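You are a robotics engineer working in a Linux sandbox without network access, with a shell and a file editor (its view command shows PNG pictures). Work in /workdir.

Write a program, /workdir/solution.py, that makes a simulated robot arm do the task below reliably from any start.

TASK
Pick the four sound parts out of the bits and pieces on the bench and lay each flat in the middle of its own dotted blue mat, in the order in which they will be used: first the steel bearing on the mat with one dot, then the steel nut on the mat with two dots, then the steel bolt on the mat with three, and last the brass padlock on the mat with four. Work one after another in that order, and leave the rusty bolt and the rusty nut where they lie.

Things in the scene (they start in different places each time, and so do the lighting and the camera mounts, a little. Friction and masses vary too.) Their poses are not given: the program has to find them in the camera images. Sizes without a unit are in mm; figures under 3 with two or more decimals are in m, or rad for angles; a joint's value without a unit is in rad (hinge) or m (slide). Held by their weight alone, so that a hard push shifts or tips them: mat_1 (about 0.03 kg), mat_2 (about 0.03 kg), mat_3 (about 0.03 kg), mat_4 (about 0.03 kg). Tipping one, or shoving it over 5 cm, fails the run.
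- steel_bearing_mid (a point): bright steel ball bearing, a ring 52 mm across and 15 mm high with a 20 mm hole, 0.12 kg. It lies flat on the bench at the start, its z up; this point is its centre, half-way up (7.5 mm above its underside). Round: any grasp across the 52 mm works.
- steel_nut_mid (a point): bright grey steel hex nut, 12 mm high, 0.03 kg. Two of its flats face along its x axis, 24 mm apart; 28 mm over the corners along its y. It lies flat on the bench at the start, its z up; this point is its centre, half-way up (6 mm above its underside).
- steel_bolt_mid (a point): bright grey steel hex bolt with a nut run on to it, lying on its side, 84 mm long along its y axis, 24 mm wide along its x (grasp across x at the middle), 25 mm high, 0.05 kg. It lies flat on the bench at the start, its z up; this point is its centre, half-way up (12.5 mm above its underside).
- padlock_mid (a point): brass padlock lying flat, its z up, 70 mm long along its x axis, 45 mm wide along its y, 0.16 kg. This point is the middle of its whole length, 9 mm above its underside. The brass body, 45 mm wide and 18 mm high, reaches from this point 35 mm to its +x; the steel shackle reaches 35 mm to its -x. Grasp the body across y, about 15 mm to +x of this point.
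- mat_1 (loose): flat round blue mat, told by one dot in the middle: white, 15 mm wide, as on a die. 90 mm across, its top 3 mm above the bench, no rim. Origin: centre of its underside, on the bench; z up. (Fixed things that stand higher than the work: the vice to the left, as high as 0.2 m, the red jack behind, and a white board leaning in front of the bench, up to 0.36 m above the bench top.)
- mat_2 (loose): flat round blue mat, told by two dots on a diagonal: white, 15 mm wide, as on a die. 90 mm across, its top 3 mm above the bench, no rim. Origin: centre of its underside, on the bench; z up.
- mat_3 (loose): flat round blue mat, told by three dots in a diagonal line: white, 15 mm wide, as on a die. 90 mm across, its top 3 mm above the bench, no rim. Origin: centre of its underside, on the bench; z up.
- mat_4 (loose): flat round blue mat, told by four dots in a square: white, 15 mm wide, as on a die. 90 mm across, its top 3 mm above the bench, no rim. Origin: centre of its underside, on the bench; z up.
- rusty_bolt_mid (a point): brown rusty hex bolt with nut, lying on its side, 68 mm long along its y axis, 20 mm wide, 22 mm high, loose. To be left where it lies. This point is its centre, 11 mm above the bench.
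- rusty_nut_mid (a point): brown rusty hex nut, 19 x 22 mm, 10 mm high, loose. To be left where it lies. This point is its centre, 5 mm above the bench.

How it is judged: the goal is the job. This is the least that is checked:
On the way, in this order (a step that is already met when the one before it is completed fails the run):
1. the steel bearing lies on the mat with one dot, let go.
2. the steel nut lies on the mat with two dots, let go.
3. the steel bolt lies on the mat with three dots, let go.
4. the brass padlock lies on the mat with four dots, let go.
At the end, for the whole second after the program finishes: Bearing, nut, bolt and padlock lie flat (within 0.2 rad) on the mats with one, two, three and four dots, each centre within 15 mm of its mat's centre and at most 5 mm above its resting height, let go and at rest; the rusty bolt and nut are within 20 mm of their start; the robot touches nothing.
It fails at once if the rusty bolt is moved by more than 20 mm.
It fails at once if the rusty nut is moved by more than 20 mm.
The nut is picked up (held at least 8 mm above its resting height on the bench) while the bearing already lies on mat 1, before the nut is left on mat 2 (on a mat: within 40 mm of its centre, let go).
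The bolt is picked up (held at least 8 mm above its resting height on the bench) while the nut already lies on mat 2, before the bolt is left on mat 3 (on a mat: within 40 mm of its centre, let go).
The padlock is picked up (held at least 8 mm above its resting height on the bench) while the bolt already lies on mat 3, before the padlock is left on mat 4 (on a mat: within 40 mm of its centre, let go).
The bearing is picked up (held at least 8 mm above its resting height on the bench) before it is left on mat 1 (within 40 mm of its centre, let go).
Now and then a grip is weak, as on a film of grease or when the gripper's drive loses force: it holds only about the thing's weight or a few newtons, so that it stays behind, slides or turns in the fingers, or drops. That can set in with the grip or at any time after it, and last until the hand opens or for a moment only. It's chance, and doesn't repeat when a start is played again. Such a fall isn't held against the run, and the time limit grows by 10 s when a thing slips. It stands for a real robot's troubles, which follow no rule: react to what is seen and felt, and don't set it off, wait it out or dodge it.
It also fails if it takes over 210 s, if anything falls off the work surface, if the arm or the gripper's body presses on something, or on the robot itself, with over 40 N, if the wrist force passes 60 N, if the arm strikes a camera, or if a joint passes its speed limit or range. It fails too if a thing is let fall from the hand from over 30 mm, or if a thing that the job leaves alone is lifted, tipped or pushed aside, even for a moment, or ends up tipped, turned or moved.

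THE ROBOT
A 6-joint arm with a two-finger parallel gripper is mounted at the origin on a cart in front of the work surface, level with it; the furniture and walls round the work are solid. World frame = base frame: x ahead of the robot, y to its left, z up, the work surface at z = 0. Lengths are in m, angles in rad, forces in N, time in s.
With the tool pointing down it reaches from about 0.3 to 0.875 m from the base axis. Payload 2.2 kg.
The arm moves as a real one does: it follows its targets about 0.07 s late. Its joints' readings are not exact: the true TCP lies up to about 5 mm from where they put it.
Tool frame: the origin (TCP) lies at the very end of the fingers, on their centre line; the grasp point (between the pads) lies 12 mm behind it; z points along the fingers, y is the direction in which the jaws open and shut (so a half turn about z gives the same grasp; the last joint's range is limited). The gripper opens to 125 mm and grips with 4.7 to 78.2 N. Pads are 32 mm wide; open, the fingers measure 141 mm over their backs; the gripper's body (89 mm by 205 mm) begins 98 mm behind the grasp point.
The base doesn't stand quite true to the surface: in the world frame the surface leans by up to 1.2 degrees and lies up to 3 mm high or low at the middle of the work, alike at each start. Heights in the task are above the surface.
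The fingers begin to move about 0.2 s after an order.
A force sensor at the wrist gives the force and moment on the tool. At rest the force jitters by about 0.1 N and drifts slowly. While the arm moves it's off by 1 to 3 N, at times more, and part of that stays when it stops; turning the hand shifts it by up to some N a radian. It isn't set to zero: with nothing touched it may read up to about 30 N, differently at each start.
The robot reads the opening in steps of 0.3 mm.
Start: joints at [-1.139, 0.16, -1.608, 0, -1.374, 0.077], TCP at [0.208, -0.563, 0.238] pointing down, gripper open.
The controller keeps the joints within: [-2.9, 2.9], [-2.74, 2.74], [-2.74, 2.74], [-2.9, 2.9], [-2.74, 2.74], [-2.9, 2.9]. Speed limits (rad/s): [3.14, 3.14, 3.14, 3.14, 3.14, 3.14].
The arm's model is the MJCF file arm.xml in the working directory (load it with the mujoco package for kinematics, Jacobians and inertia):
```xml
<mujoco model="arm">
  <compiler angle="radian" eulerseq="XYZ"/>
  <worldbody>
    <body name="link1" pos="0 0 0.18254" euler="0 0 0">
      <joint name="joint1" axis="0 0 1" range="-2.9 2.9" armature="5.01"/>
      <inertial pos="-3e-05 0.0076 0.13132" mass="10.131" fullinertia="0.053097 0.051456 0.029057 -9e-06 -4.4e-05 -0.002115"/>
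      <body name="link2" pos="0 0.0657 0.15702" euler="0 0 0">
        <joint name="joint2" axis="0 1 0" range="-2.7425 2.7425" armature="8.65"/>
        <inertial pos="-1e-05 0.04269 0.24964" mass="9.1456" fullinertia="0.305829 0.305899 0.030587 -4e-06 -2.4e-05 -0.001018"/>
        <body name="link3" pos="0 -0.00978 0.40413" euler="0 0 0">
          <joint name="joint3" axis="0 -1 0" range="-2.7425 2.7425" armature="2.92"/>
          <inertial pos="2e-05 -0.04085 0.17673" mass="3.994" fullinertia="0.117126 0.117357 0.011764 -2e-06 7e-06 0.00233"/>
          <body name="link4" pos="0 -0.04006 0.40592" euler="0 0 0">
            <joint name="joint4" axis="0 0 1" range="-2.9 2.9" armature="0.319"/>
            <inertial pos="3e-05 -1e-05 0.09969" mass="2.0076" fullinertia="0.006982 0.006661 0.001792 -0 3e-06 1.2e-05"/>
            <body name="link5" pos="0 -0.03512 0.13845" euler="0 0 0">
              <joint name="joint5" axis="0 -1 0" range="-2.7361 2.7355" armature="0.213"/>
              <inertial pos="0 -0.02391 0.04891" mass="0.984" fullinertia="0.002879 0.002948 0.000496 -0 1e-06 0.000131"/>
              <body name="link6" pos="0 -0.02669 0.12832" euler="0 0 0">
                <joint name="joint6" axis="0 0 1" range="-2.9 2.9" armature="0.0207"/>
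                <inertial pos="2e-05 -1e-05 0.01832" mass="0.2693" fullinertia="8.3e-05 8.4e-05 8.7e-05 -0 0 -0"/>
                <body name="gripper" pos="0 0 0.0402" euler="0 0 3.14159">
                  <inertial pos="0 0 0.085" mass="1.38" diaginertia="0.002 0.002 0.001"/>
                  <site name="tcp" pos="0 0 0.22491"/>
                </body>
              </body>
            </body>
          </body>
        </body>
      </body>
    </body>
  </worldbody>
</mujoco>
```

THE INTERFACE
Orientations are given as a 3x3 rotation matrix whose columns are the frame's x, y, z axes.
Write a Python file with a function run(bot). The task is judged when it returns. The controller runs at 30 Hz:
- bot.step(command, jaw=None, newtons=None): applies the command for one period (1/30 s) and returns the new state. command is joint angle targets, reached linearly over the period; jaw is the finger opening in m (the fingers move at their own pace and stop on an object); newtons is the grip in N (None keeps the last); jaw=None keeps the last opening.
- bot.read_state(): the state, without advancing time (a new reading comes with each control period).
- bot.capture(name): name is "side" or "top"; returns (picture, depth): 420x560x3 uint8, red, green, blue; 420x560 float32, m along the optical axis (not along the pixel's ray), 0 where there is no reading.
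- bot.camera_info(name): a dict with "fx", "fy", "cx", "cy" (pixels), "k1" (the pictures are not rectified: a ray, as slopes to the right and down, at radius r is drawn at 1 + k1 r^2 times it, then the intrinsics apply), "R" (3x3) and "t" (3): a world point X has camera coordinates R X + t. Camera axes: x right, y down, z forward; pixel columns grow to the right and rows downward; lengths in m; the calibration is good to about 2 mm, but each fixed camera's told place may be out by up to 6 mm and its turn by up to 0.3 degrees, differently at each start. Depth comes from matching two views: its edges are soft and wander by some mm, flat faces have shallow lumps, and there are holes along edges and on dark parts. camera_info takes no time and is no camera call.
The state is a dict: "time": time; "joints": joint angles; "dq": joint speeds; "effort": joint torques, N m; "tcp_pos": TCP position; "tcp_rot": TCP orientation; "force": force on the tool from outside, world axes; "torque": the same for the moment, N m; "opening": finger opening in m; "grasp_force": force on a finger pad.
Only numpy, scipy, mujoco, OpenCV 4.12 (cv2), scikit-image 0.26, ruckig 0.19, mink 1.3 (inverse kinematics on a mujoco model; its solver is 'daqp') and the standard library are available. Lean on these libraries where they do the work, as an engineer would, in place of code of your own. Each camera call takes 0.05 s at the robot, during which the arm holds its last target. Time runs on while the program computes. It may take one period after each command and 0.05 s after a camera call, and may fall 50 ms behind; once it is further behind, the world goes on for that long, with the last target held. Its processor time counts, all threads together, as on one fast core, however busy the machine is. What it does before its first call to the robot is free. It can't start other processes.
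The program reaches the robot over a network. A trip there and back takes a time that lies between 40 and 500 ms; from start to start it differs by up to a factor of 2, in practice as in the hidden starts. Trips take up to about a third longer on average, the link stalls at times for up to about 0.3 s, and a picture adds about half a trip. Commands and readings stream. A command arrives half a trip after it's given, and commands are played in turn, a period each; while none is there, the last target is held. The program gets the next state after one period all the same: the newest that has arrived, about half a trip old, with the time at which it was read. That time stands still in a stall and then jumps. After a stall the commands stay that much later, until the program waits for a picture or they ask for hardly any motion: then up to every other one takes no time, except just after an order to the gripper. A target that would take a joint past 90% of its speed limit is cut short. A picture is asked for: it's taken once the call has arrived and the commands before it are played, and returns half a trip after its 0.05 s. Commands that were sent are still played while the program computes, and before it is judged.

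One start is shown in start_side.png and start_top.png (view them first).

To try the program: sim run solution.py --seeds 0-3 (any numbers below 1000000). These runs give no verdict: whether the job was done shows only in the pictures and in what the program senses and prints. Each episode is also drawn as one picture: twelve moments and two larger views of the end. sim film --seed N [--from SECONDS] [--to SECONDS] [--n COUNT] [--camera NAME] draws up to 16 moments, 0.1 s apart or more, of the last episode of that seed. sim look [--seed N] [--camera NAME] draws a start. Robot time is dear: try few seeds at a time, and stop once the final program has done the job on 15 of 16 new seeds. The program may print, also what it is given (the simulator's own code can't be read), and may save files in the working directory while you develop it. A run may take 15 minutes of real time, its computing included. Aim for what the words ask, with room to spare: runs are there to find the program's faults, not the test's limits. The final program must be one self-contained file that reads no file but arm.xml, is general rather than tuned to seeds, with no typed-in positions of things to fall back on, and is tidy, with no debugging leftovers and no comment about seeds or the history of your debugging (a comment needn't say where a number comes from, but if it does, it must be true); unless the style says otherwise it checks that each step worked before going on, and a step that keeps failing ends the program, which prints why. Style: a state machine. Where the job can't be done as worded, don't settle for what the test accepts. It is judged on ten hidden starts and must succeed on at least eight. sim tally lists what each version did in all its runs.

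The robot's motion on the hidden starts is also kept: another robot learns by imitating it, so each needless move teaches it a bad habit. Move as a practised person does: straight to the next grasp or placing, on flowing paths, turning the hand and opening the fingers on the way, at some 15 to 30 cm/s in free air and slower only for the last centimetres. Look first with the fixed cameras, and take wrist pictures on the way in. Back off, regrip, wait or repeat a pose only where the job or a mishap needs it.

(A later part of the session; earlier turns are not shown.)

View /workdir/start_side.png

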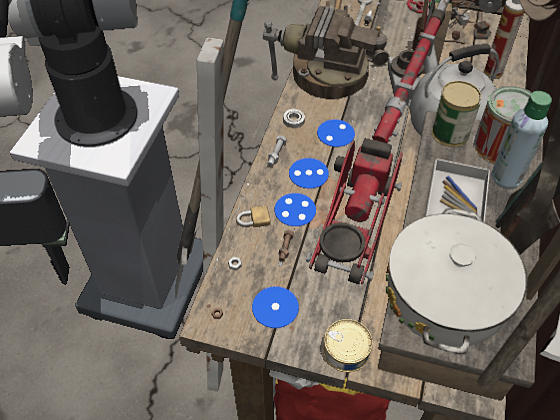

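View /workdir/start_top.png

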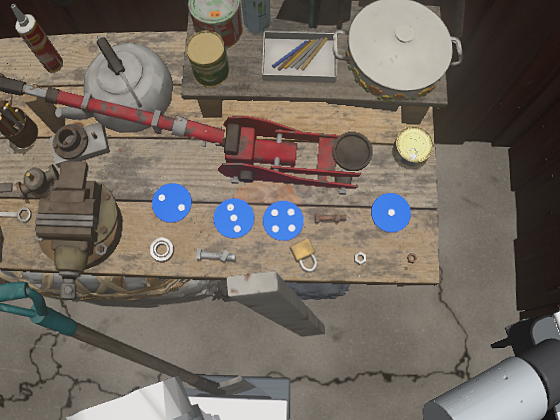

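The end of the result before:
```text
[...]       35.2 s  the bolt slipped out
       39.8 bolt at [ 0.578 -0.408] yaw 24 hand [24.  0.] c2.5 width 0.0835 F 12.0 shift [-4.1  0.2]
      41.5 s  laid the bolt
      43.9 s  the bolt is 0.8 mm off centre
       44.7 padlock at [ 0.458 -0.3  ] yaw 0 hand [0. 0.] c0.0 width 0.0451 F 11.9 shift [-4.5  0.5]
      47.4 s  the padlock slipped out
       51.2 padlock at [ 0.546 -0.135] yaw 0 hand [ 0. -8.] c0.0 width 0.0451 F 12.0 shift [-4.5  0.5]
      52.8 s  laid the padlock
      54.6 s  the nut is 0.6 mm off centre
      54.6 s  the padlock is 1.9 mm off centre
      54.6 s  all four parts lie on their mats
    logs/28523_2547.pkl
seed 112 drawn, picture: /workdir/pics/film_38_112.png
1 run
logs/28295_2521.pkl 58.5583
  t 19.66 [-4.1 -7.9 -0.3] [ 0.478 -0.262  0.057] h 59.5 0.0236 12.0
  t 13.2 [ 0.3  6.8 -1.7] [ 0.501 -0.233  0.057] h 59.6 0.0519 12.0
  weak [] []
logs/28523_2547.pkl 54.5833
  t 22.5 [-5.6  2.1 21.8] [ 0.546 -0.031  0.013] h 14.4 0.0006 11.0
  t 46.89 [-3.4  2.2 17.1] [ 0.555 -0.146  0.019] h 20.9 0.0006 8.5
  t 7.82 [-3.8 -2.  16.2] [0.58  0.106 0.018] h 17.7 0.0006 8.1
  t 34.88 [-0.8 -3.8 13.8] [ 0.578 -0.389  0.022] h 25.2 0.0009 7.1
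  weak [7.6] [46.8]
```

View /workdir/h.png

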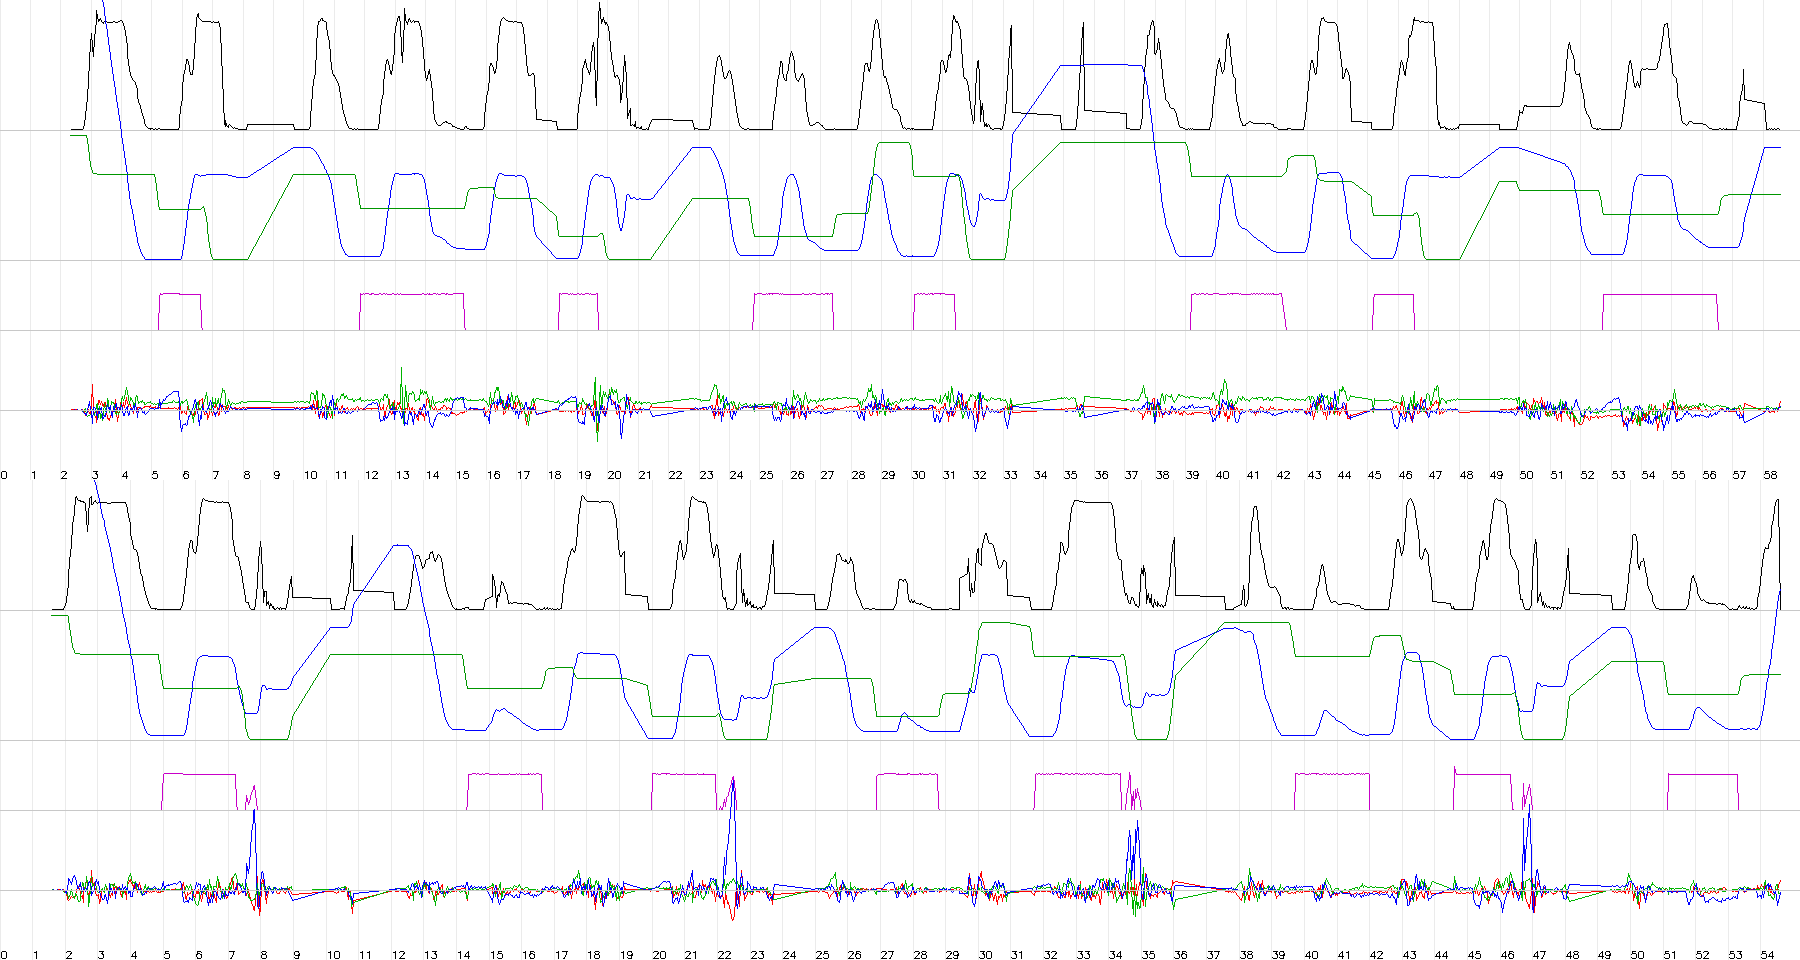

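```bash
cd /workdir; wc solution.py; awk 'length>100{print FILENAME": "FNR}' solution.py; sed -n 1,480p solution.py
```

```bash
cd /workdir; sed -n '481,930p' solution.py
```

```text
 1200  5984 53841 solution.py
"""Lay the bearing, nut, bolt and padlock on their numbered mats, in that order.

Seeing:   colour ratios (which shadows leave alone) are rectified on to the bench and
          matched against each thing's silhouette, in both fixed cameras.
Planning: grasps, placings and paths are scored against distance fields made from depth.
Doing:    a state machine (class Job) that feels for a lost grip or a collision while it
          moves, and checks each placing with the cameras.

A hand pose is (x, y, z, yaw, pitch) of the TCP. Pitch leans the hand about the jaws' axis,
so the pads always stay upright.
"""
import itertools
from collections import deque
from dataclasses import dataclass
from enum import Enum, auto

import cv2
import mujoco
import numpy as np
from scipy import ndimage
from scipy.spatial.transform import Rotation

cv2.setNumThreads(1)

DT = 1 / 30
START_TARGET = np.array([-1.139, 0.16, -1.608, 0, -1.374, 0.077])   # held at the start
JOINT_LIMIT = np.array([2.9, 2.74, 2.74, 2.9, 2.74, 2.9]) - 0.1

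MAT_RADIUS, MAT_TOP = 0.045, 0.003
CENTRED = 0.010             # a part further than this from its mat's centre is laid again
MAX_TRIES = 6               # grasps per part

GRIP_FORCE = 12.0           # firm, yet a part that meets the mat early slides in the pads
CONTACT_FORCE = 9.0
TIP_GAP = 0.0035            # finger tips above what the part lies on
TRAVEL_HEIGHT = 0.055       # finger tips above the bench between places
TRAVEL_SPEED, LIFT_SPEED, TURN_SPEED = 0.27, 0.15, 1.5
CLOSE_SPEED = 0.06          # with the fingers round a part
FEELING_SPEED = 0.015       # slow enough to stop on a touch in spite of the network's delay


class JobFailed(Exception):
    """A step has kept failing; the message says which."""


def bench_z(xy):
    """Height of the bench in the robot's own readings, measured by touch at four points."""
    return -0.00097 + 0.002 * (xy[0] - 0.5) + 0.0068 * xy[1]


def rot2(angle):
    c, s = np.cos(angle), np.sin(angle)
    return np.array([[c, -s], [s, c]])


def heading(angle):
    return np.array([np.cos(angle), np.sin(angle)])


# ------------------------------------------------------------------------------ the things

def prism(outline, z0, z1):
    return np.array([(x, y, z) for x, y in outline for z in (z0, z1)]) / 1000


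def polygon(radius, sides, phase=0.0):
    return [radius * heading(phase + 2 * np.pi * i / sides) for i in range(sides)]


def ring(outer, inner, sides, height, phase=0.0):
    a, b = polygon(outer, sides, phase), polygon(inner, sides, phase)
    return [prism([a[i - 1], a[i], b[i], b[i - 1]], 0, height) for i in range(sides)]


def bolt_pieces(scale):
    def rod(radius, y0, y1):
        section = polygon(radius, 12)
        return np.array([(x, y, 12 + z) for x, z in section for y in (y0, y1)]) * scale / 1000
    return [rod(11.5, 33, 42), rod(7, -42, 33), rod(12, -27, -15)]


def shackle_pieces():
    def arc(radius):
        bend = [(-17.5, 0) + radius * heading(a) for a in np.linspace(0.5, 1.5, 7) * np.pi]
        return [(0, radius), *bend, (0, -radius)]
    a, b = arc(17.5), arc(10.5)
    return [prism([a[i], a[i + 1], b[i + 1], b[i]], 6.5, 11.5) for i in range(len(a) - 1)]


@dataclass(frozen=True)
class Grip:
    """One way to hold a part, in the part's own frame."""
    pad_angle: float        # direction along the pads; the jaws close square to it
    point: tuple
    narrowest: float
    widest: float
    top: float              # height of the part between the pads
    cost: float = 0.0


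@dataclass(eq=False)
class Thing:
    name: str
    pieces: dict            # colour -> convex pieces (vertex arrays), underside at z = 0
    symmetry: float         # turn after which it looks the same; 0 if it is round
    grips: tuple = ()
    xy: np.ndarray = None
    yaw: float = 0.0

    def __post_init__(self):
        self.vertices = np.vstack([p for ps in self.pieces.values() for p in ps])
        self.radius = np.linalg.norm(self.vertices[:, :2], axis=1).max()
        self.height = self.vertices[:, 2].max()

    def outline(self):
        return self.xy + self.vertices[:, :2] @ rot2(self.yaw).T


def make_parts():
    turn = 2 * np.pi
    body = prism([(0, -22.5), (35, -22.5), (35, 22.5), (0, 22.5)], 0, 18)
    return [
        Thing("bearing", {"steel": ring(26, 10, 20, 15)}, 0,
              tuple(Grip(a, (0, 0), 0.048, 0.054, 0.015) for a in np.arange(12) * np.pi / 12)),
        Thing("nut", {"steel": ring(13.9, 6.5, 6, 12, np.pi / 6)}, turn / 6,
              tuple(Grip(a, along * heading(a), 0.021, 0.029, 0.012, cost + 400 * abs(along))
                    for a, cost in zip(np.arange(6) * np.pi / 6, itertools.cycle((3.0, 0.0)))
                    for along in (0, -0.007, 0.007))),
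        Thing("bolt", {"steel": bolt_pieces(1)}, turn,
              (Grip(np.pi / 2, (0, 0.003), 0.011, 0.026, 0.021),
               Grip(0, (0, 0), 0.080, 0.086, 0.022, cost=2.5),
               Grip(np.pi / 2, (0, 0.02), 0.011, 0.026, 0.021, cost=5.0),
               Grip(np.pi / 2, (0, -0.016), 0.011, 0.026, 0.021, cost=5.0))),
        Thing("padlock", {"brass": [body], "steel": shackle_pieces()}, turn,
              (Grip(0, (0.016, 0), 0.042, 0.047, 0.018),
               Grip(0, (0.008, 0), 0.042, 0.047, 0.018, cost=1.2),
               Grip(np.pi / 2, (0, 0), 0.066, 0.072, 0.018, cost=2.5),
               Grip(0.25, (0.014, 0), 0.042, 0.052, 0.018, cost=5.0),
               Grip(-0.25, (0.014, 0), 0.042, 0.052, 0.018, cost=5.0))),
    ]


def make_rusty_parts():
    return [Thing("rusty bolt", {"rust": bolt_pieces(0.82)}, 2 * np.pi),
            Thing("rusty nut", {"rust": ring(10.5, 5, 12, 10)}, 0)]


def make_mat():
    return Thing("mat", {"blue": [prism(polygon(1000 * MAT_RADIUS, 48), 2, 3)]}, 0)


# ---------------------------------------------------------------------------------- seeing

PIXEL = 0.001
RASTER_ORIGIN = np.array([0.33, -0.55])     # the rectified pictures span the work area
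RASTER_SHAPE = (420, 870)
RASTER_XY = RASTER_ORIGIN[:, None, None] + PIXEL * np.indices(RASTER_SHAPE)
RASTER_POINTS = np.dstack([*RASTER_XY, bench_z(RASTER_XY)])
COARSE = 3                                  # pixels per cell when searching the whole bench
GOOD_MATCH = 0.55                           # for a thing that could be anywhere
FAIR_MATCH = 0.4                            # for a thing where it is expected


@dataclass
class Match:
    score: float
    xy: np.ndarray
    yaw: float


class Camera:
    def __init__(self, name, info):
        self.name, self.k1 = name, info["k1"]
        self.focal = np.array([info["fx"], info["fy"]])
        self.middle = np.array([info["cx"], info["cy"]])
        matrix = np.array([[info["fx"], 0, info["cx"]], [0, info["fy"], info["cy"]], [0, 0, 1]])
        pixels = np.stack(np.meshgrid(np.arange(560.), np.arange(420.)), -1).reshape(-1, 1, 2)
        slopes = cv2.undistortPoints(pixels, matrix, np.array([self.k1, 0, 0, 0]))
        self.slopes = np.dstack([slopes.reshape(420, 560, 2), np.ones((420, 560))])
        rotation = np.asarray(info["R"])
        self._mount(rotation, -rotation.T @ info["t"], 1.0)

        self.wood = None                                    # colour ratios of the bare bench
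        self.mats = np.zeros(RASTER_SHAPE, bool)
        self.markings = np.zeros(RASTER_SHAPE, bool)        # the mats' white dots and rims

    def _mount(self, rotation, centre, depth_scale):
        self.rotation, self.centre, self.depth_scale = rotation, centre, depth_scale
        self.rays = (self.slopes @ rotation * depth_scale).astype(np.float32)
        seen = RASTER_POINTS @ rotation.T - rotation @ centre
        slopes = (seen[..., :2] / seen[..., 2:]).astype(np.float32)
        bulge = 1 + self.k1 * (slopes[..., :1] ** 2 + slopes[..., 1:] ** 2)
        self.lookup = (slopes * bulge * self.focal + self.middle).astype(np.float32)

    def error_effect(self, xy):
        """How a depth point on the bench moves with errors in (place, turn, depth scale)."""
        ray = np.append(xy, bench_z(xy)) - self.centre
        return np.column_stack([np.eye(3), np.cross(np.eye(3), ray).T, ray])

    def rectified_error_effect(self, xy):
        effect = self.error_effect(xy)
        return effect[:2] + np.outer(self.lean(xy), effect[2])

    def correct(self, error):
        self._mount(self.rotation @ Rotation.from_rotvec(error[3:6]).as_matrix(),
                    self.centre - error[:3], self.depth_scale - error[6])

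    def rectify(self, picture):
        return cv2.remap(picture, self.lookup, None, cv2.INTER_LINEAR)

    def lean(self, xy):
        """How far a point at xy seems to move over the bench per unit of height."""
        return (xy - self.centre[:2]) / self.centre[2]


def disc(radius):
    return cv2.getStructuringElement(cv2.MORPH_ELLIPSE, (2 * radius + 1,) * 2)


def grow(mask, radius):
    return cv2.dilate(mask.astype(np.uint8), disc(radius)) > 0


def ramp(value, no, yes):
    return np.clip(2 * (value - no) / (yes - no) - 1, -1, 1)


class View:
    """One picture as evidence on the bench: +1 for a colour, -1 against, 0 where hidden."""

    def __init__(self, camera, picture, depth):
        self.camera, self.picture, self.depth = camera, picture, depth
        height = cv2.medianBlur(np.where(depth > 0, self._heights(), np.float32(1)), 5)
        hidden = grow((height > 0.036) | (height < -0.02), 2)
        self.hidden = camera.rectify((~hidden).astype(np.float32)) < 0.5

        red, green, blue = cv2.split(cv2.log(camera.rectify(picture.astype(np.float32)) + 3))
        cool = blue - red
        tint = green - red - 0.45 * cool
        if camera.wood is None:
            bare = ~self.hidden[::4, ::4] & (cool[::4, ::4] < 0.3)
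            camera.wood = np.median(cool[::4, ::4][bare]), np.median(tint[::4, ::4][bare])
        cool, tint = cool - camera.wood[0], tint - camera.wood[1]

        blueness = ramp(cool, 0.5, 0.8)
        # On a mat there is no wood to rule out: what is warm is brass, and the rest is steel.
        brassness = np.where(camera.mats, ramp(cool, 0.04, -0.08),
                             np.minimum(ramp(cool, -0.08, -0.2), ramp(tint, -0.01, 0.02)))
        greyness = np.where(camera.mats, -brassness, ramp(cool, 0.08, 0.19))
        self.evidence = {
            "blue": blueness,
            "steel": np.minimum(greyness, -blueness),
            "brass": brassness,
            "rust": np.minimum(ramp(tint, -0.01, -0.04), ramp(cool, 0.15, 0.05)),
        }
        self.evidence["steel"][camera.markings] = 0
        for layer in self.evidence.values():
            layer[self.hidden] = 0

    def _points(self):
        return self.camera.centre.astype(np.float32) + self.camera.rays * self.depth[..., None]

    def _heights(self):
        x, y, z = cv2.split(self._points())
        return (z - bench_z((x, y))).astype(np.float32)

    def bench_heights(self):
        """(xy, height that depth gives it) for patches of bare bench."""
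        heights = cv2.remap(self._heights(), self.camera.lookup, None, cv2.INTER_NEAREST)
        bare = ~grow(self.hidden | (self.evidence["blue"] > 0), 8)
        size, patches = 60, []
        for row, col in itertools.product(*(range(0, n - size + 1, size) for n in RASTER_SHAPE)):
            patch = np.s_[row:row + size, col:col + size]
            if bare[patch].mean() > 0.3:
                patches.append((RASTER_XY[:, row + size // 2, col + size // 2],
                                np.median(heights[patch][bare[patch]])))
        usual = np.median([height for _, height in patches])
        return [(xy, height) for xy, height in patches if abs(height - usual) < 0.007]

    def solid_points(self):
        """Points standing above the bench, without the smear along depth edges."""
        box = np.ones((3, 3), np.uint8)
        depth = cv2.medianBlur(self.depth, 3)
        spread = cv2.dilate(depth, box) - cv2.erode(depth, box)
        keep = (spread < 0.025) & (abs(depth - self.depth) < 0.01) & (self._heights() > 0.018)
        return self._points()[keep & (self.depth > 0)]

    @staticmethod
    def _cell(xy):
        return np.round((xy - RASTER_ORIGIN) / PIXEL).astype(int)

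    def _window(self, layer, xy, half):
        """The square of a layer around xy, 0 beyond the layer's edge."""
        row, col = self._cell(xy) - half
        return cv2.warpAffine(layer, np.float32([[1, 0, -col], [0, 1, -row]]),
                              (2 * half + 1,) * 2, flags=cv2.INTER_NEAREST)

    def visible_share(self, xy, radius):
        half = round(radius / PIXEL)
        return self._window((~self.hidden).astype(np.uint8), xy, half)[disc(half) > 0].mean()

    @staticmethod
    def _silhouette(pieces, yaw, lean, half):
        mask = np.zeros((2 * half + 1,) * 2, np.uint8)
        for piece in pieces:
            flat = piece[:, :2] @ rot2(yaw).T + piece[:, 2:] * lean
            corners = np.round(16 * (flat[:, ::-1] / PIXEL + half)).astype(np.int32)
            cv2.fillConvexPoly(mask, cv2.convexHull(corners), 1, shift=4)
        return mask

    def _scores(self, thing, layers, yaw, lean, half, cell=1):
        """Half the evidence inside the silhouette less that just outside it: 1 is perfect."""
        total, covered = 0, np.uint8(0)
        for colour, pieces in thing.pieces.items():
            inside = self._silhouette(pieces, yaw, lean, half) & ~covered
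            covered = covered | inside
            around = cv2.dilate(inside, disc(5)) - inside
            kernel = (inside / inside.sum() - around / around.sum()).astype(np.float32)
            if cell > 1:
                size = (kernel.shape[0] // cell,) * 2
                kernel = cv2.resize(kernel, size, interpolation=cv2.INTER_AREA) * cell ** 2
            total = total + cv2.matchTemplate(layers[colour], kernel, cv2.TM_CCORR)
        return total / (2 * len(thing.pieces))

    @staticmethod
    def _half_size(thing, lean):
        reach = (thing.radius + thing.height * np.linalg.norm(lean)) / PIXEL + 5
        return COARSE * int(np.ceil(reach / COARSE)) + COARSE // 2

    def refine(self, thing, xy, yaw, within, may_turn=True):
        """The best match no further than `within` from xy, at or near this yaw."""
        lean, slack = self.camera.lean(xy), round(within / PIXEL)
        half = self._half_size(thing, lean)
        layers = {c: self._window(self.evidence[c], xy, half + slack) for c in thing.pieces}

        def at(angle):
            _, score, _, (col, row) = cv2.minMaxLoc(self._scores(thing, layers, angle, lean, half))
            cell = self._cell(xy) + (row, col) - slack
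            return Match(score, RASTER_ORIGIN + PIXEL * cell, angle)

        best = at(yaw)
        if thing.symmetry and may_turn:
            for step in np.radians([16, 8, 4, 2]):
                best = max(best, at(best.yaw - step), at(best.yaw + step), key=lambda m: m.score)
            if thing.symmetry > np.pi:
                best = max(best, at(best.yaw + np.pi), key=lambda m: m.score)
        if thing.grips and self._window(self.camera.mats.view(np.uint8), best.xy, 0).any():
            best.xy = best.xy - MAT_TOP * lean
        return best

    def search(self, thing):
        """The best match anywhere on the bench."""
        size = (RASTER_SHAPE[1] // COARSE, RASTER_SHAPE[0] // COARSE)
        layers = {c: cv2.resize(self.evidence[c], size, interpolation=cv2.INTER_AREA)
                  for c in thing.pieces}
        lean = self.camera.lean(RASTER_ORIGIN + PIXEL * np.array(RASTER_SHAPE) / 2)
        half = self._half_size(thing, lean)
        yaws = np.arange(0, max(thing.symmetry - 0.01, 0.01), np.radians(15))
        scores = np.array([self._scores(thing, layers, yaw, lean, half, COARSE) for yaw in yaws])
        matches = []
        for _ in range(2):
            k, row, col = np.unravel_index(scores.argmax(), scores.shape)
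            xy = RASTER_ORIGIN + PIXEL * (COARSE * np.array([row, col]) + half)
            matches.append(self.refine(thing, xy, yaws[k], 0.007))
            if matches[-1].score > 0.7:
                break
            scores[:, max(row - 6, 0):row + 7, max(col - 6, 0):col + 7] = -1
        return max(matches, key=lambda m: m.score)

    def explain(self, thing):
        """Take a thing that has been found out of the evidence for the others."""
        lean = self.camera.lean(thing.xy)
        flat = thing.outline() + thing.vertices[:, 2:] * lean - thing.xy
        corners = np.round(flat / PIXEL + self._cell(thing.xy))[:, ::-1].astype(np.int32)
        for colour in thing.pieces:
            cv2.fillConvexPoly(self.evidence[colour], cv2.convexHull(corners), -1)

    def count_dots(self, xy):
        half = round(MAT_RADIUS / PIXEL) - 4
        white = (self._window(self.evidence["steel"], xy, half) > 0) & (disc(half) > 0)
        areas = cv2.connectedComponentsWithStats(white.astype(np.uint8))[2][1:, cv2.CC_STAT_AREA]
        return int((areas > 70).sum())

    def learn_markings(self, mats):
        """Remember the mats' faces, and their dots and rims, which could be taken for steel."""
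        inside = np.zeros(RASTER_SHAPE, np.uint8)
        for mat in mats:
            row, col = self._cell(mat.xy + MAT_TOP * self.camera.lean(mat.xy))
            cv2.circle(inside, (int(col), int(row)), round(MAT_RADIUS / PIXEL) - 3, 1, -1)
        self.camera.mats = inside > 0
        self.camera.markings = grow((self.evidence["steel"] > 0) & grow(inside, 5), 1)
        self.evidence["steel"][self.camera.markings] = 0


def locate(thing, views):
    """Find a thing anywhere on the bench and update its pose. False if it is not seen."""
    for view in views:
        first = view.search(thing)
        if first.score > GOOD_MATCH:
            break
    else:
        return False
    matches = [first if v is view else v.refine(thing, first.xy, first.yaw, 0.005, may_turn=False)
               for v in views]
    thing.xy = np.mean([match.xy for match in matches if match.score > GOOD_MATCH], axis=0)
    thing.yaw = first.yaw
    for v in views:
        v.explain(thing)
    return True


def calibrate(views, marks):
    """Correct both cameras, so that they agree on some marks and on the bench's known height.

    `marks` holds, for each view, where it shows them. Gives the marks' corrected places.
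    """
    spread = np.tile([0.003] * 3 + [0.0025] * 3 + [0.0015], 2)      # of the errors expected
    rows, values = [np.diag(1 / spread)], [np.zeros(14)]
    for k, view in enumerate(views):
        for xy, height in view.bench_heights():
            rows.append(np.kron(np.eye(2)[k], view.camera.error_effect(xy)[2]) / 0.0025)
            values.append(height / 0.0025)
    effects = [[view.camera.rectified_error_effect(xy) for view in views] for xy in marks[0]]
    for (first, second), gap in zip(effects, marks[0] - marks[1]):
        rows.append(np.hstack([first, -second]) / 0.001)
        values.append(gap / 0.001)
    errors = np.linalg.lstsq(np.vstack(rows), np.hstack(values), rcond=None)[0].reshape(2, 7)
    for view, error in zip(views, errors):
        view.camera.correct(error)
    return np.mean(marks - np.einsum("mvij,vj->vmi", effects, errors), axis=0)


def find_mats(views):
    """The four mats in order of their dots, or None. Calibrates the cameras on them."""
    top, side = views
    mats = [make_mat() for _ in range(4)]
    for mat in mats:
        match = top.search(mat)
        if match.score < GOOD_MATCH:
            return None
        mat.xy = match.xy
        top.explain(mat)
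    mats.sort(key=lambda mat: top.count_dots(mat.xy))
    again = [side.refine(mat, mat.xy, 0, 0.035) for mat in mats]
    if ([top.count_dots(mat.xy) for mat in mats] != [1, 2, 3, 4]
            or min(match.score for match in again) < FAIR_MATCH):
        return None
    marks = np.array([[mat.xy for mat in mats], [match.xy for match in again]])
    for mat, xy in zip(mats, calibrate(views, marks)):
        mat.xy = xy
    return mats


# ------------------------------------------------------------------------------- the robot

def hand_rotation(poses):
    angles = np.asarray(poses)[..., 3:5]
    return Rotation.from_euler("ZY", angles).as_matrix() * [1, -1, -1]


def lattice(*axes):
    return np.array(list(itertools.product(*axes)))


def hand_body_points():
    """The underside and walls of the gripper's body, in the tool frame."""
    points = lattice(np.linspace(-0.058, 0.032, 6), np.linspace(-0.1025, 0.1025, 12),
                     np.linspace(-0.23, -0.11, 4))
    x, y, z = points.T
    return points[(z == z.max()) | (x == x.min()) | (x == x.max()) | (abs(y) > 0.102)]


def finger_points(opening):
    half = opening / 2
    return lattice((-0.016, 0, 0.016), (-half - 0.008, -half, half, half + 0.008),
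                   (0, -0.025, -0.05, -0.08))


HAND_BODY = hand_body_points()
```

```text

class Kinematics:
    # Balls that cover the arm: (body, centre in that body's frame, radius).
    BALLS = ([("link6", (0, 0, z), 0.036) for z in (0.04, 0.0, -0.04, -0.08)]
             + [("link5", (0, y, 0), 0.046) for y in (-0.03, 0.02, 0.06)]
             + [("link4", (0, 0, z), 0.056) for z in (0.07, 0.02, -0.03, -0.08)]
             + [("link3", (0, -0.04, z), 0.065) for z in np.arange(0.0, 0.31, 0.06)])

    def __init__(self):
        self.model = mujoco.MjModel.from_xml_path("arm.xml")
        self.data = mujoco.MjData(self.model)
        self.ball_body = [self.model.body(name).id for name, _, _ in self.BALLS]
        self.ball_centre = np.array([centre for _, centre, _ in self.BALLS])
        self.ball_radius = np.array([radius for _, _, radius in self.BALLS])

    def forward(self, joints):
        self.data.qpos[:] = joints
        mujoco.mj_kinematics(self.model, self.data)
        return self.data.site_xpos[0], self.data.site_xmat[0].reshape(3, 3)

    def inverse(self, pose, joints):
        """Joint angles for a hand pose, on the same branch as `joints`."""
        target, joints, jacobian = hand_rotation(pose), joints.copy(), np.zeros((6, 6))
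        for _ in range(40):
            position, rotation = self.forward(joints)
            error = np.append(pose[:3] - position, cv2.Rodrigues(target @ rotation.T)[0])
            if abs(error).max() < 2e-5:
                break
            mujoco.mj_comPos(self.model, self.data)
            mujoco.mj_jacSite(self.model, self.data, jacobian[:3], jacobian[3:], 0)
            step = np.linalg.solve(jacobian, error)
            joints += step / max(1.0, abs(step).max() / 0.5)
        return joints

    def jump(self, pose, joints):
        """As `inverse`, for a distant pose: the base and the last joint are turned first."""
        guess = joints.copy()
        guess[0] = np.arctan2(pose[1], pose[0])
        guess[3], guess[5] = 0, guess[0] - pose[3]
        return self.inverse(pose, guess)

    def balls(self, joints):
        self.forward(joints)
        frames = self.data.xmat[self.ball_body].reshape(-1, 3, 3)
        return self.data.xpos[self.ball_body] + np.einsum("nij,nj->ni", frames, self.ball_centre)


class Stop(Enum):
    ARRIVED = auto()
    CONTACT = auto()
    SLIPPED = auto()


class Arm:
    """Streams hand poses to the robot and watches the wrist force and the fingers."""

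    def __init__(self, bot, kinematics):
        self.bot, self.kinematics = bot, kinematics
        self.state = bot.read_state()
        self.joints = START_TARGET
        position, rotation = kinematics.forward(self.joints)
        self.pose = np.array([*position, np.arctan2(rotation[1, 0], rotation[0, 0]), 0.0])
        self.opening = self.state["opening"]
        self.forces = deque([self.state["force"]], maxlen=20)
        self.stopped_at = None      # where the TCP was when a move was cut short

    def step(self, pose=None, opening=None):
        if pose is not None:
            self.pose, self.joints = pose, self.kinematics.inverse(pose, self.joints)
        if opening is not None:
            self.opening = opening
        read_at = self.state["time"]
        self.state = self.bot.step(self.joints, jaw=opening,
                                   newtons=None if opening is None else GRIP_FORCE)
        if self.state["time"] > read_at:
            self.forces.append(self.state["force"])

    def wait_for(self, condition, seconds):
        for _ in range(round(seconds / DT)):
            self.step()
            if condition(self.state):
                return True
        return False

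    def wait_for_jaws(self, ordered_from):
        """Wait until the fingers have left `ordered_from` and stand still; give the opening."""
        readings = {}

        def settled(state):
            readings[state["time"]] = state["opening"]
            last = list(readings.values())[-3:]
            return len(last) == 3 and np.ptp(last) < 0.0007 and abs(last[-1] - ordered_from) > 0.002

        self.wait_for(settled, 2.5)
        return self.state["opening"]

    def _in_contact(self):
        # The sensor's zero wanders, so force is judged against that of a moment ago. It must
        # also last and keep its direction, which the jolt from a stalled link does not.
        recent = np.array(self.forces)
        change = recent[-3:] - np.median(recent[:12], axis=0)
        size = np.linalg.norm(change[-1])
        return size > CONTACT_FORCE and (change @ change[-1]).min() > size * CONTACT_FORCE / 2

    def follow(self, path, jaw_orders=None, held_width=None):
        """Play a path, ordering the fingers at the given samples; stop early on trouble."""
        jaw_orders = jaw_orders or {}
        self.forces = deque([self.state["force"]] * 12, maxlen=20)
        for k, pose in enumerate(path):
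            self.step(pose, jaw_orders.get(k))
            if held_width is not None and self.state["opening"] < held_width:
                # Empty fingers that go on sinking would press on the fallen part.
                self._halt(path, k, lambda at, felt: at > felt and path[at, 2] < 0.035
                           and path[at, 2] <= path[at - 1, 2])
                return Stop.SLIPPED
            if self._in_contact():
                self._halt(path, k, lambda at, felt: at > felt)
                return Stop.CONTACT
        return Stop.ARRIVED

    def _halt(self, path, k, go_back):
        """Brake, retrace the path while `go_back(sample, sample felt)`, and come to rest."""
        self.stopped_at = self.state["tcp_pos"]
        felt = np.linalg.norm(path[:k + 1, :3] - self.stopped_at, axis=1).argmin()
        samples = np.arange(len(path))
        strides = np.linalg.norm(np.gradient(path[:, :3], axis=0), axis=1) + 1e-6

        def move_to(at):
            self.step(np.array([np.interp(at, samples, axis) for axis in path.T]))

        at = float(k)
        periods = int(strides[k] / 0.002)
        for period in range(periods):
            at = min(at + (periods - period) / (periods + 1), len(path) - 1)
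            move_to(at)
        stride = 0.0
        while go_back(int(np.ceil(at)), max(felt - 2, 0)):
            stride = min(stride + 0.002, 0.004)
            at = max(at - min(stride / strides[round(at)], 4), 0)
            move_to(at)
        for _ in range(6):
            self.step()
        self.wait_for(lambda state: np.linalg.norm(state["tcp_pos"] - self.pose[:3]) < 0.002
                      and abs(state["dq"]).max() < 0.03, 1.5)


# -------------------------------------------------------------------------------- planning

class DistanceField:
    """Distance to a set of things, each taken to be solid from its top down to the bench."""
    CELL, RANGE = 0.004, 0.072
    ORIGIN, SHAPE = np.array([0.24, -0.6]), (140, 240)

    def __init__(self, heights):
        below = round(self.RANGE / self.CELL)
        levels = int(heights.max() / self.CELL) + 2
        flat = np.full((levels + below, *self.SHAPE), self.RANGE ** 2, np.float32)
        for level in range(levels - 1):
            free = (heights <= level * self.CELL).astype(np.uint8)
            distance = cv2.distanceTransform(free, cv2.DIST_L2, 5) * self.CELL
            flat[level + 1] = np.minimum(distance, self.RANGE) ** 2
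        flat[0] = flat[1]
        squared = flat.copy()
        for k in (1, 2, 3, 4, 6, 8, 11, 14):
            np.minimum(squared[k:], flat[:-k] + np.float32(k * self.CELL) ** 2, out=squared[k:])
        self.distance = np.sqrt(squared)

    @classmethod
    def cells(cls, xy):
        return np.round((xy - cls.ORIGIN) / cls.CELL).astype(np.int32)

    @classmethod
    def draw(cls, heights, thing, height, margin=0):
        hull = cv2.convexHull(np.ascontiguousarray(cls.cells(thing.outline())[:, ::-1]))
        cv2.fillConvexPoly(heights, hull, height)
        if margin:
            cv2.polylines(heights, [hull], True, height, 2 * margin)

    @classmethod
    def of_points(cls, points, leaving_out):
        cells = cls.cells(points[:, :2])
        inside = ((cells >= 0) & (cells < cls.SHAPE)).all(axis=1)
        heights = np.zeros(cls.SHAPE, np.float32)
        np.maximum.at(heights, tuple(cells[inside].T), points[inside, 2])
        supported = cv2.boxFilter((heights > 0).astype(np.float32), -1, (3, 3), normalize=False)
        heights[supported < 3] = 0
        for thing in leaving_out:
            cls.draw(heights, thing, 0.0, margin=2)
        return cls(heights)

    @classmethod
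    def of_things(cls, things):
        heights = np.zeros(cls.SHAPE, np.float32)
        for thing in things:
            cls.draw(heights, thing, thing.height + MAT_TOP)
        return cls(heights)

    def __call__(self, points):
        index = np.moveaxis(points[..., [2, 0, 1]] - [0, *self.ORIGIN], -1, 0) / self.CELL
        return ndimage.map_coordinates(self.distance, index, order=1, mode="nearest")


def placed_points(poses, points):
    """Tool-frame points in the world, for each pose."""
    return poses[:, None, :3] + points @ np.swapaxes(hand_rotation(poses), 1, 2)


def along_tool(poses, height):
    """Poses slid along the fingers until the TCP is at a height."""
    axis, slid = hand_rotation(poses)[..., 2], poses.copy()
    slid[..., :3] += axis * np.asarray((height - poses[..., 2]) / axis[..., 2])[..., None]
    return slid


def smooth_path(corners, speeds):
    """Poses, one per period, along a polyline whose corners and ends are rounded in time."""
    legs = np.diff(corners, axis=0)
    times = np.maximum(np.linalg.norm(legs[:, :3], axis=1) / speeds,
                       np.linalg.norm(legs[:, 3:], axis=1) / TURN_SPEED)
    times = np.append(0, np.cumsum(times + 1e-9))
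    window = np.hanning(15)[1:-1]
    clock = np.arange(-len(window) + 2, times[-1] / DT + len(window)) * DT
    return np.stack([np.convolve(np.interp(clock, times, axis), window / window.sum(), "valid")
                     for axis in corners.T], axis=1)


@dataclass
class Grasp:
    """How a part is, or is to be, held."""
    grip: Grip
    pose: np.ndarray
    opening: float
    tight: bool             # little room round the fingers
    part_xy: np.ndarray
    part_yaw: float
    part_z: float

    def placing(self, mat_xy, turn):
        """The hand pose that lays the part on a mat, turned by `turn`."""
        xy = mat_xy + rot2(turn) @ (self.pose[:2] - self.part_xy)
        z = self.pose[2] - self.part_z + bench_z(mat_xy) + MAT_TOP + 0.0003
        return np.array([*xy, z, self.pose[3] + turn, self.pose[4]])

    @property
    def release_opening(self):
        return self.grip.widest + 0.018


class Planner:
    """Chooses grasps, placings, viewpoints and paths. Costs are roughly in seconds."""
    BODY_MARGIN, FINGER_MARGIN, ARM_MARGIN = 0.03, 0.02, 0.015
    TOUCHING = 30.0
    ROOM_IN_JAWS = ((0.032, 0.0), (0.022, 0.8), (0.012, 3.5))      # (opening to spare, cost)
    TURNS = np.radians(np.arange(-120, 121, 15))

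    def __init__(self, kinematics, arm, fixed, mats, things, rusty):
        self.kinematics, self.arm, self.fixed = kinematics, arm, fixed
        self.mats, self.things, self.rusty = mats, things, rusty
        self.loose = None

    def mind_all_but(self, part):
        self.loose = DistanceField.of_things([t for t in self.things if t is not part])

    def _crowding(self, clearance, margin):
        return (8 * np.clip(1 - clearance / margin, 0, 1) ** 2
                + 25 * np.clip(1 - clearance / (0.3 * margin), 0, 2) ** 2)

    @staticmethod
    def _crosswise(yaw):
        """The hand passes along the bench most easily with its long side along it."""
        return 0.7 * np.sin(yaw) ** 2

    def _hand_cost(self, poses, low_points):
        low = placed_points(poses, low_points)
        body = self.fixed(placed_points(poses, HAND_BODY)).min(axis=1)
        fingers = np.minimum(self.fixed(low), self.loose(low) + 0.002).min(axis=1)
        return self._crowding(body, self.BODY_MARGIN) + self._crowding(fingers, self.FINGER_MARGIN)

    def _arm_cost(self, poses):
        joints, costs = self.kinematics.jump(poses[0], self.arm.joints), []
        for pose in poses:
            joints = self.kinematics.inverse(pose, joints)
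            distance = self.fixed(self.kinematics.balls(joints))
            near = distance < self.fixed.RANGE - 0.001
            clearance = np.min(distance - self.kinematics.ball_radius, where=near, initial=1.0)
            costs.append(self._crowding(clearance, self.ARM_MARGIN)
                         + self.TOUCHING * (abs(joints) > JOINT_LIMIT).any())
        return max(costs)

    def _cheapest(self, options, *further_costs):
        """The best of (cost, option) pairs; further costs are added only while they can matter."""
        best_cost, best = self.TOUCHING, None
        for cost, option in sorted(options, key=lambda pair: pair[0]):
            for further_cost in further_costs:
                if cost < best_cost:
                    cost += further_cost(option)
            if cost < best_cost:
                best_cost, best = cost, option
        return best_cost, best

    def _grasp_poses(self, part, part_z, grip, opening):
        """The hand poses for one grip: either way round, upright or leaning."""
        point = part.xy + rot2(part.yaw) @ grip.point
        yaw = (part.yaw + grip.pad_angle) % np.pi
        poses = np.array([(*point, part_z + grip.top / 2, a, pitch) for a in (yaw - np.pi, yaw)
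                          for pitch in np.radians([0, -8, 8, -16, 16])])
        tips = placed_points(poses[:1], finger_points(opening))[0, :, :2]
        over_mat = any(np.linalg.norm(tips - mat.xy, axis=1).min() < MAT_RADIUS + 0.008
                       for mat in self.mats)
        lowest = max(part_z + TIP_GAP, bench_z(point) + over_mat * (MAT_TOP + 0.002))
        return along_tool(poses, lowest + 0.016 * abs(np.sin(poses[:, 4])))

    def grasp(self, part, mat):
        """The best grasp for taking a part to its mat, or None."""
        on_mat = any(np.linalg.norm(part.xy - m.xy) < MAT_RADIUS for m in self.mats)
        part_z = bench_z(part.xy) + on_mat * MAT_TOP
        options = []
        for grip, (room, room_cost) in itertools.product(part.grips, self.ROOM_IN_JAWS):
            opening = grip.widest + room
            poses = self._grasp_poses(part, part_z, grip, opening)
            crowding = self._hand_cost(poses, finger_points(opening))
            costs = (grip.cost + room_cost + crowding + 8 * abs(poses[:, 4])
                     + 0.4 * abs(poses[:, 3] - self.arm.pose[3]) + self._crosswise(poses[:, 3]))
            tight = (room_cost + crowding) > 3
            options += [(cost, Grasp(grip, pose, opening, careful, part.xy, part.yaw, part_z))
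                        for cost, pose, careful in zip(costs, poses, tight)]
        return self._cheapest(options, lambda grasp: self._arm_cost(grasp.pose[None]),
                              lambda grasp: self._placing(grasp, mat)[0])[1]

    def _placing(self, grasp, mat):
        poses = np.array([grasp.placing(mat.xy, turn) for turn in self.TURNS])
        costs = (self._hand_cost(poses, finger_points(grasp.release_opening))
                 + 0.5 * abs(self.TURNS) + self._crosswise(poses[:, 3]))
        return self._cheapest(zip(costs, range(len(poses))),
                              lambda k: self._arm_cost(poses[k:k + 1]))

    def placing_turn(self, grasp, mat):
        """How far to turn a held part for laying it down, or None if there is no room."""
        k = self._placing(grasp, mat)[1]
        return None if k is None else self.TURNS[k]

    def viewpoint(self, spots, radius, cameras):
        """The nearest hand pose that leaves each spot in sight of a camera, or None."""
        here = self.arm.pose
        lane = np.mean([mat.xy[0] for mat in self.mats]) - 0.02
        poses = np.array([(x, here[1] + dy, z, yaw, 0) for x, dy, z, yaw in itertools.product(
            (here[0], lane), np.arange(-6, 7) * 0.05, (0.075, 0.13), (here[3], 0))])
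        costs = (np.linalg.norm(poses[:, :3] - here[:3], axis=1) / TRAVEL_SPEED
                 + 0.3 * abs(poses[:, 3] - here[3])
                 + self._hand_cost(poses, finger_points(self.arm.opening)))

        def blocked(pose):
            if (self.sight(pose, cameras, spots).max(axis=0) < radius).any():
                return self.TOUCHING
            return self._arm_cost(pose[None])

        return self._cheapest(zip(costs, poses), blocked)[1]

    def sight(self, pose, cameras, spots):
        """For each camera and each spot on the bench, the radius the robot leaves in view."""
        hand = placed_points(pose[None], np.vstack([HAND_BODY, finger_points(self.arm.opening)]))[0]
        balls = self.kinematics.balls(self.kinematics.jump(pose, self.arm.joints))
        points = np.vstack([balls, hand])
        girth = np.append(self.kinematics.ball_radius, np.full(len(hand), 0.008))
        radii = []
        for camera in cameras:
            scale = camera.centre[2] / (camera.centre[2] - points[:, 2])
            shadow = camera.centre[:2] + (points[:, :2] - camera.centre[:2]) * scale[:, None]
            radii.append([(np.linalg.norm(shadow - spot, axis=1) - 1.1 * girth * scale).min()
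                          for spot in spots])
        return np.array(radii)

    def path(self, goal, low_points, creep=None, laden=False):
        """A flowing path up, across and down to `goal`, or None if all are blocked.

        `creep` is (height of the TCP below which it goes slowly, that speed).
        """
        start = self.arm.pose
        hop = np.linalg.norm(goal[:2] - start[:2]) < 0.025 and laden
        height = goal[2] + 0.016 if hop else TRAVEL_HEIGHT
        first = along_tool(start, max(start[2], height))
        last = along_tool(goal, max(goal[2], height))
        slow_from, slow_speed = creep or (goal[2], LIFT_SPEED)
        slow = along_tool(goal, np.clip(slow_from, goal[2], last[2]))
        u = np.linspace(0, 1, 25)
        speeds = np.array([LIFT_SPEED] + [TRAVEL_SPEED] * 24 + [LIFT_SPEED, slow_speed])
        turning = (u, np.minimum(u / 0.6, 1), np.maximum((u - 0.4) / 0.6, 0))

        options = []
        for bow, arch, (k, turned) in itertools.product(
                (0, 0.02, -0.02, 0.045, 0.08, 0.12, 0.17), (0, 0.04, 0.1), enumerate(turning)):
            across = first + np.outer(u, last - first)
            across[:, [0, 2]] += np.outer(4 * u * (1 - u), (bow, arch))
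            across[:, 3:] = first[3:] + np.outer(turned, last[3:] - first[3:])
            options.append((5 * abs(bow) + 12 * arch + 0.2 * (k > 0),
                            np.vstack([start, across, slow, goal])))

        unavoidable = self._hand_cost(np.array([first, last]), low_points).max()

        def cost_of(corners):
            poses = corners[1:-2]
            cost = max(self._hand_cost(poses, low_points).max() - unavoidable, 0)
            if laden and self.rusty:
                # A part that slips out should not land on one that is to be left alone.
                gap = np.linalg.norm(poses[:, None, :2] - [t.xy for t in self.rusty], axis=2)
                cost += np.clip(1 - (gap - [t.radius for t in self.rusty]).min() / 0.04, 0, 1)
            return cost

        corners = self._cheapest(options, cost_of, lambda c: self._arm_cost(c[1:-2:3]))[1]
        return None if corners is None else smooth_path(corners, speeds)


class HandEye:
    """Learns the small shift from the cameras' frame to the robot's from where parts end up.

    The jaws centre a part across the pads but leave it where it lay along them, so a part
    misses its mat by (aim at the mat - shift) + slide @ (shift - aim at the part).
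    """

    USUAL_SHIFT = np.array([-0.003, 0.002])     # the mean found in trials with this arm

    def __init__(self):
        self.information = np.eye(2) / 0.003 ** 2
        self.evidence = self.information @ self.USUAL_SHIFT

    @property
    def shift(self):
        return np.linalg.solve(self.information, self.evidence)

    def learn(self, miss, laying):
        if np.linalg.norm(miss) < 0.016:        # a larger miss comes from a slip
            effect = laying.slide - np.eye(2)
            explained = miss - laying.mat_aim + laying.slide @ laying.part_aim
            self.information += effect.T @ effect / 0.0025 ** 2
            self.evidence += effect.T @ explained / 0.0025 ** 2


@dataclass
class Laying:
    """The shifts with which a part was picked and laid, for HandEye."""
    part_aim: np.ndarray
    mat_aim: np.ndarray = None
    slide: np.ndarray = None


# --------------------------------------------------------------------------------- the job

class State(Enum):
    SURVEY = auto()     # find the mats, the parts and the obstacles
    REACH = auto()      # go to the first part that is not on its mat
```

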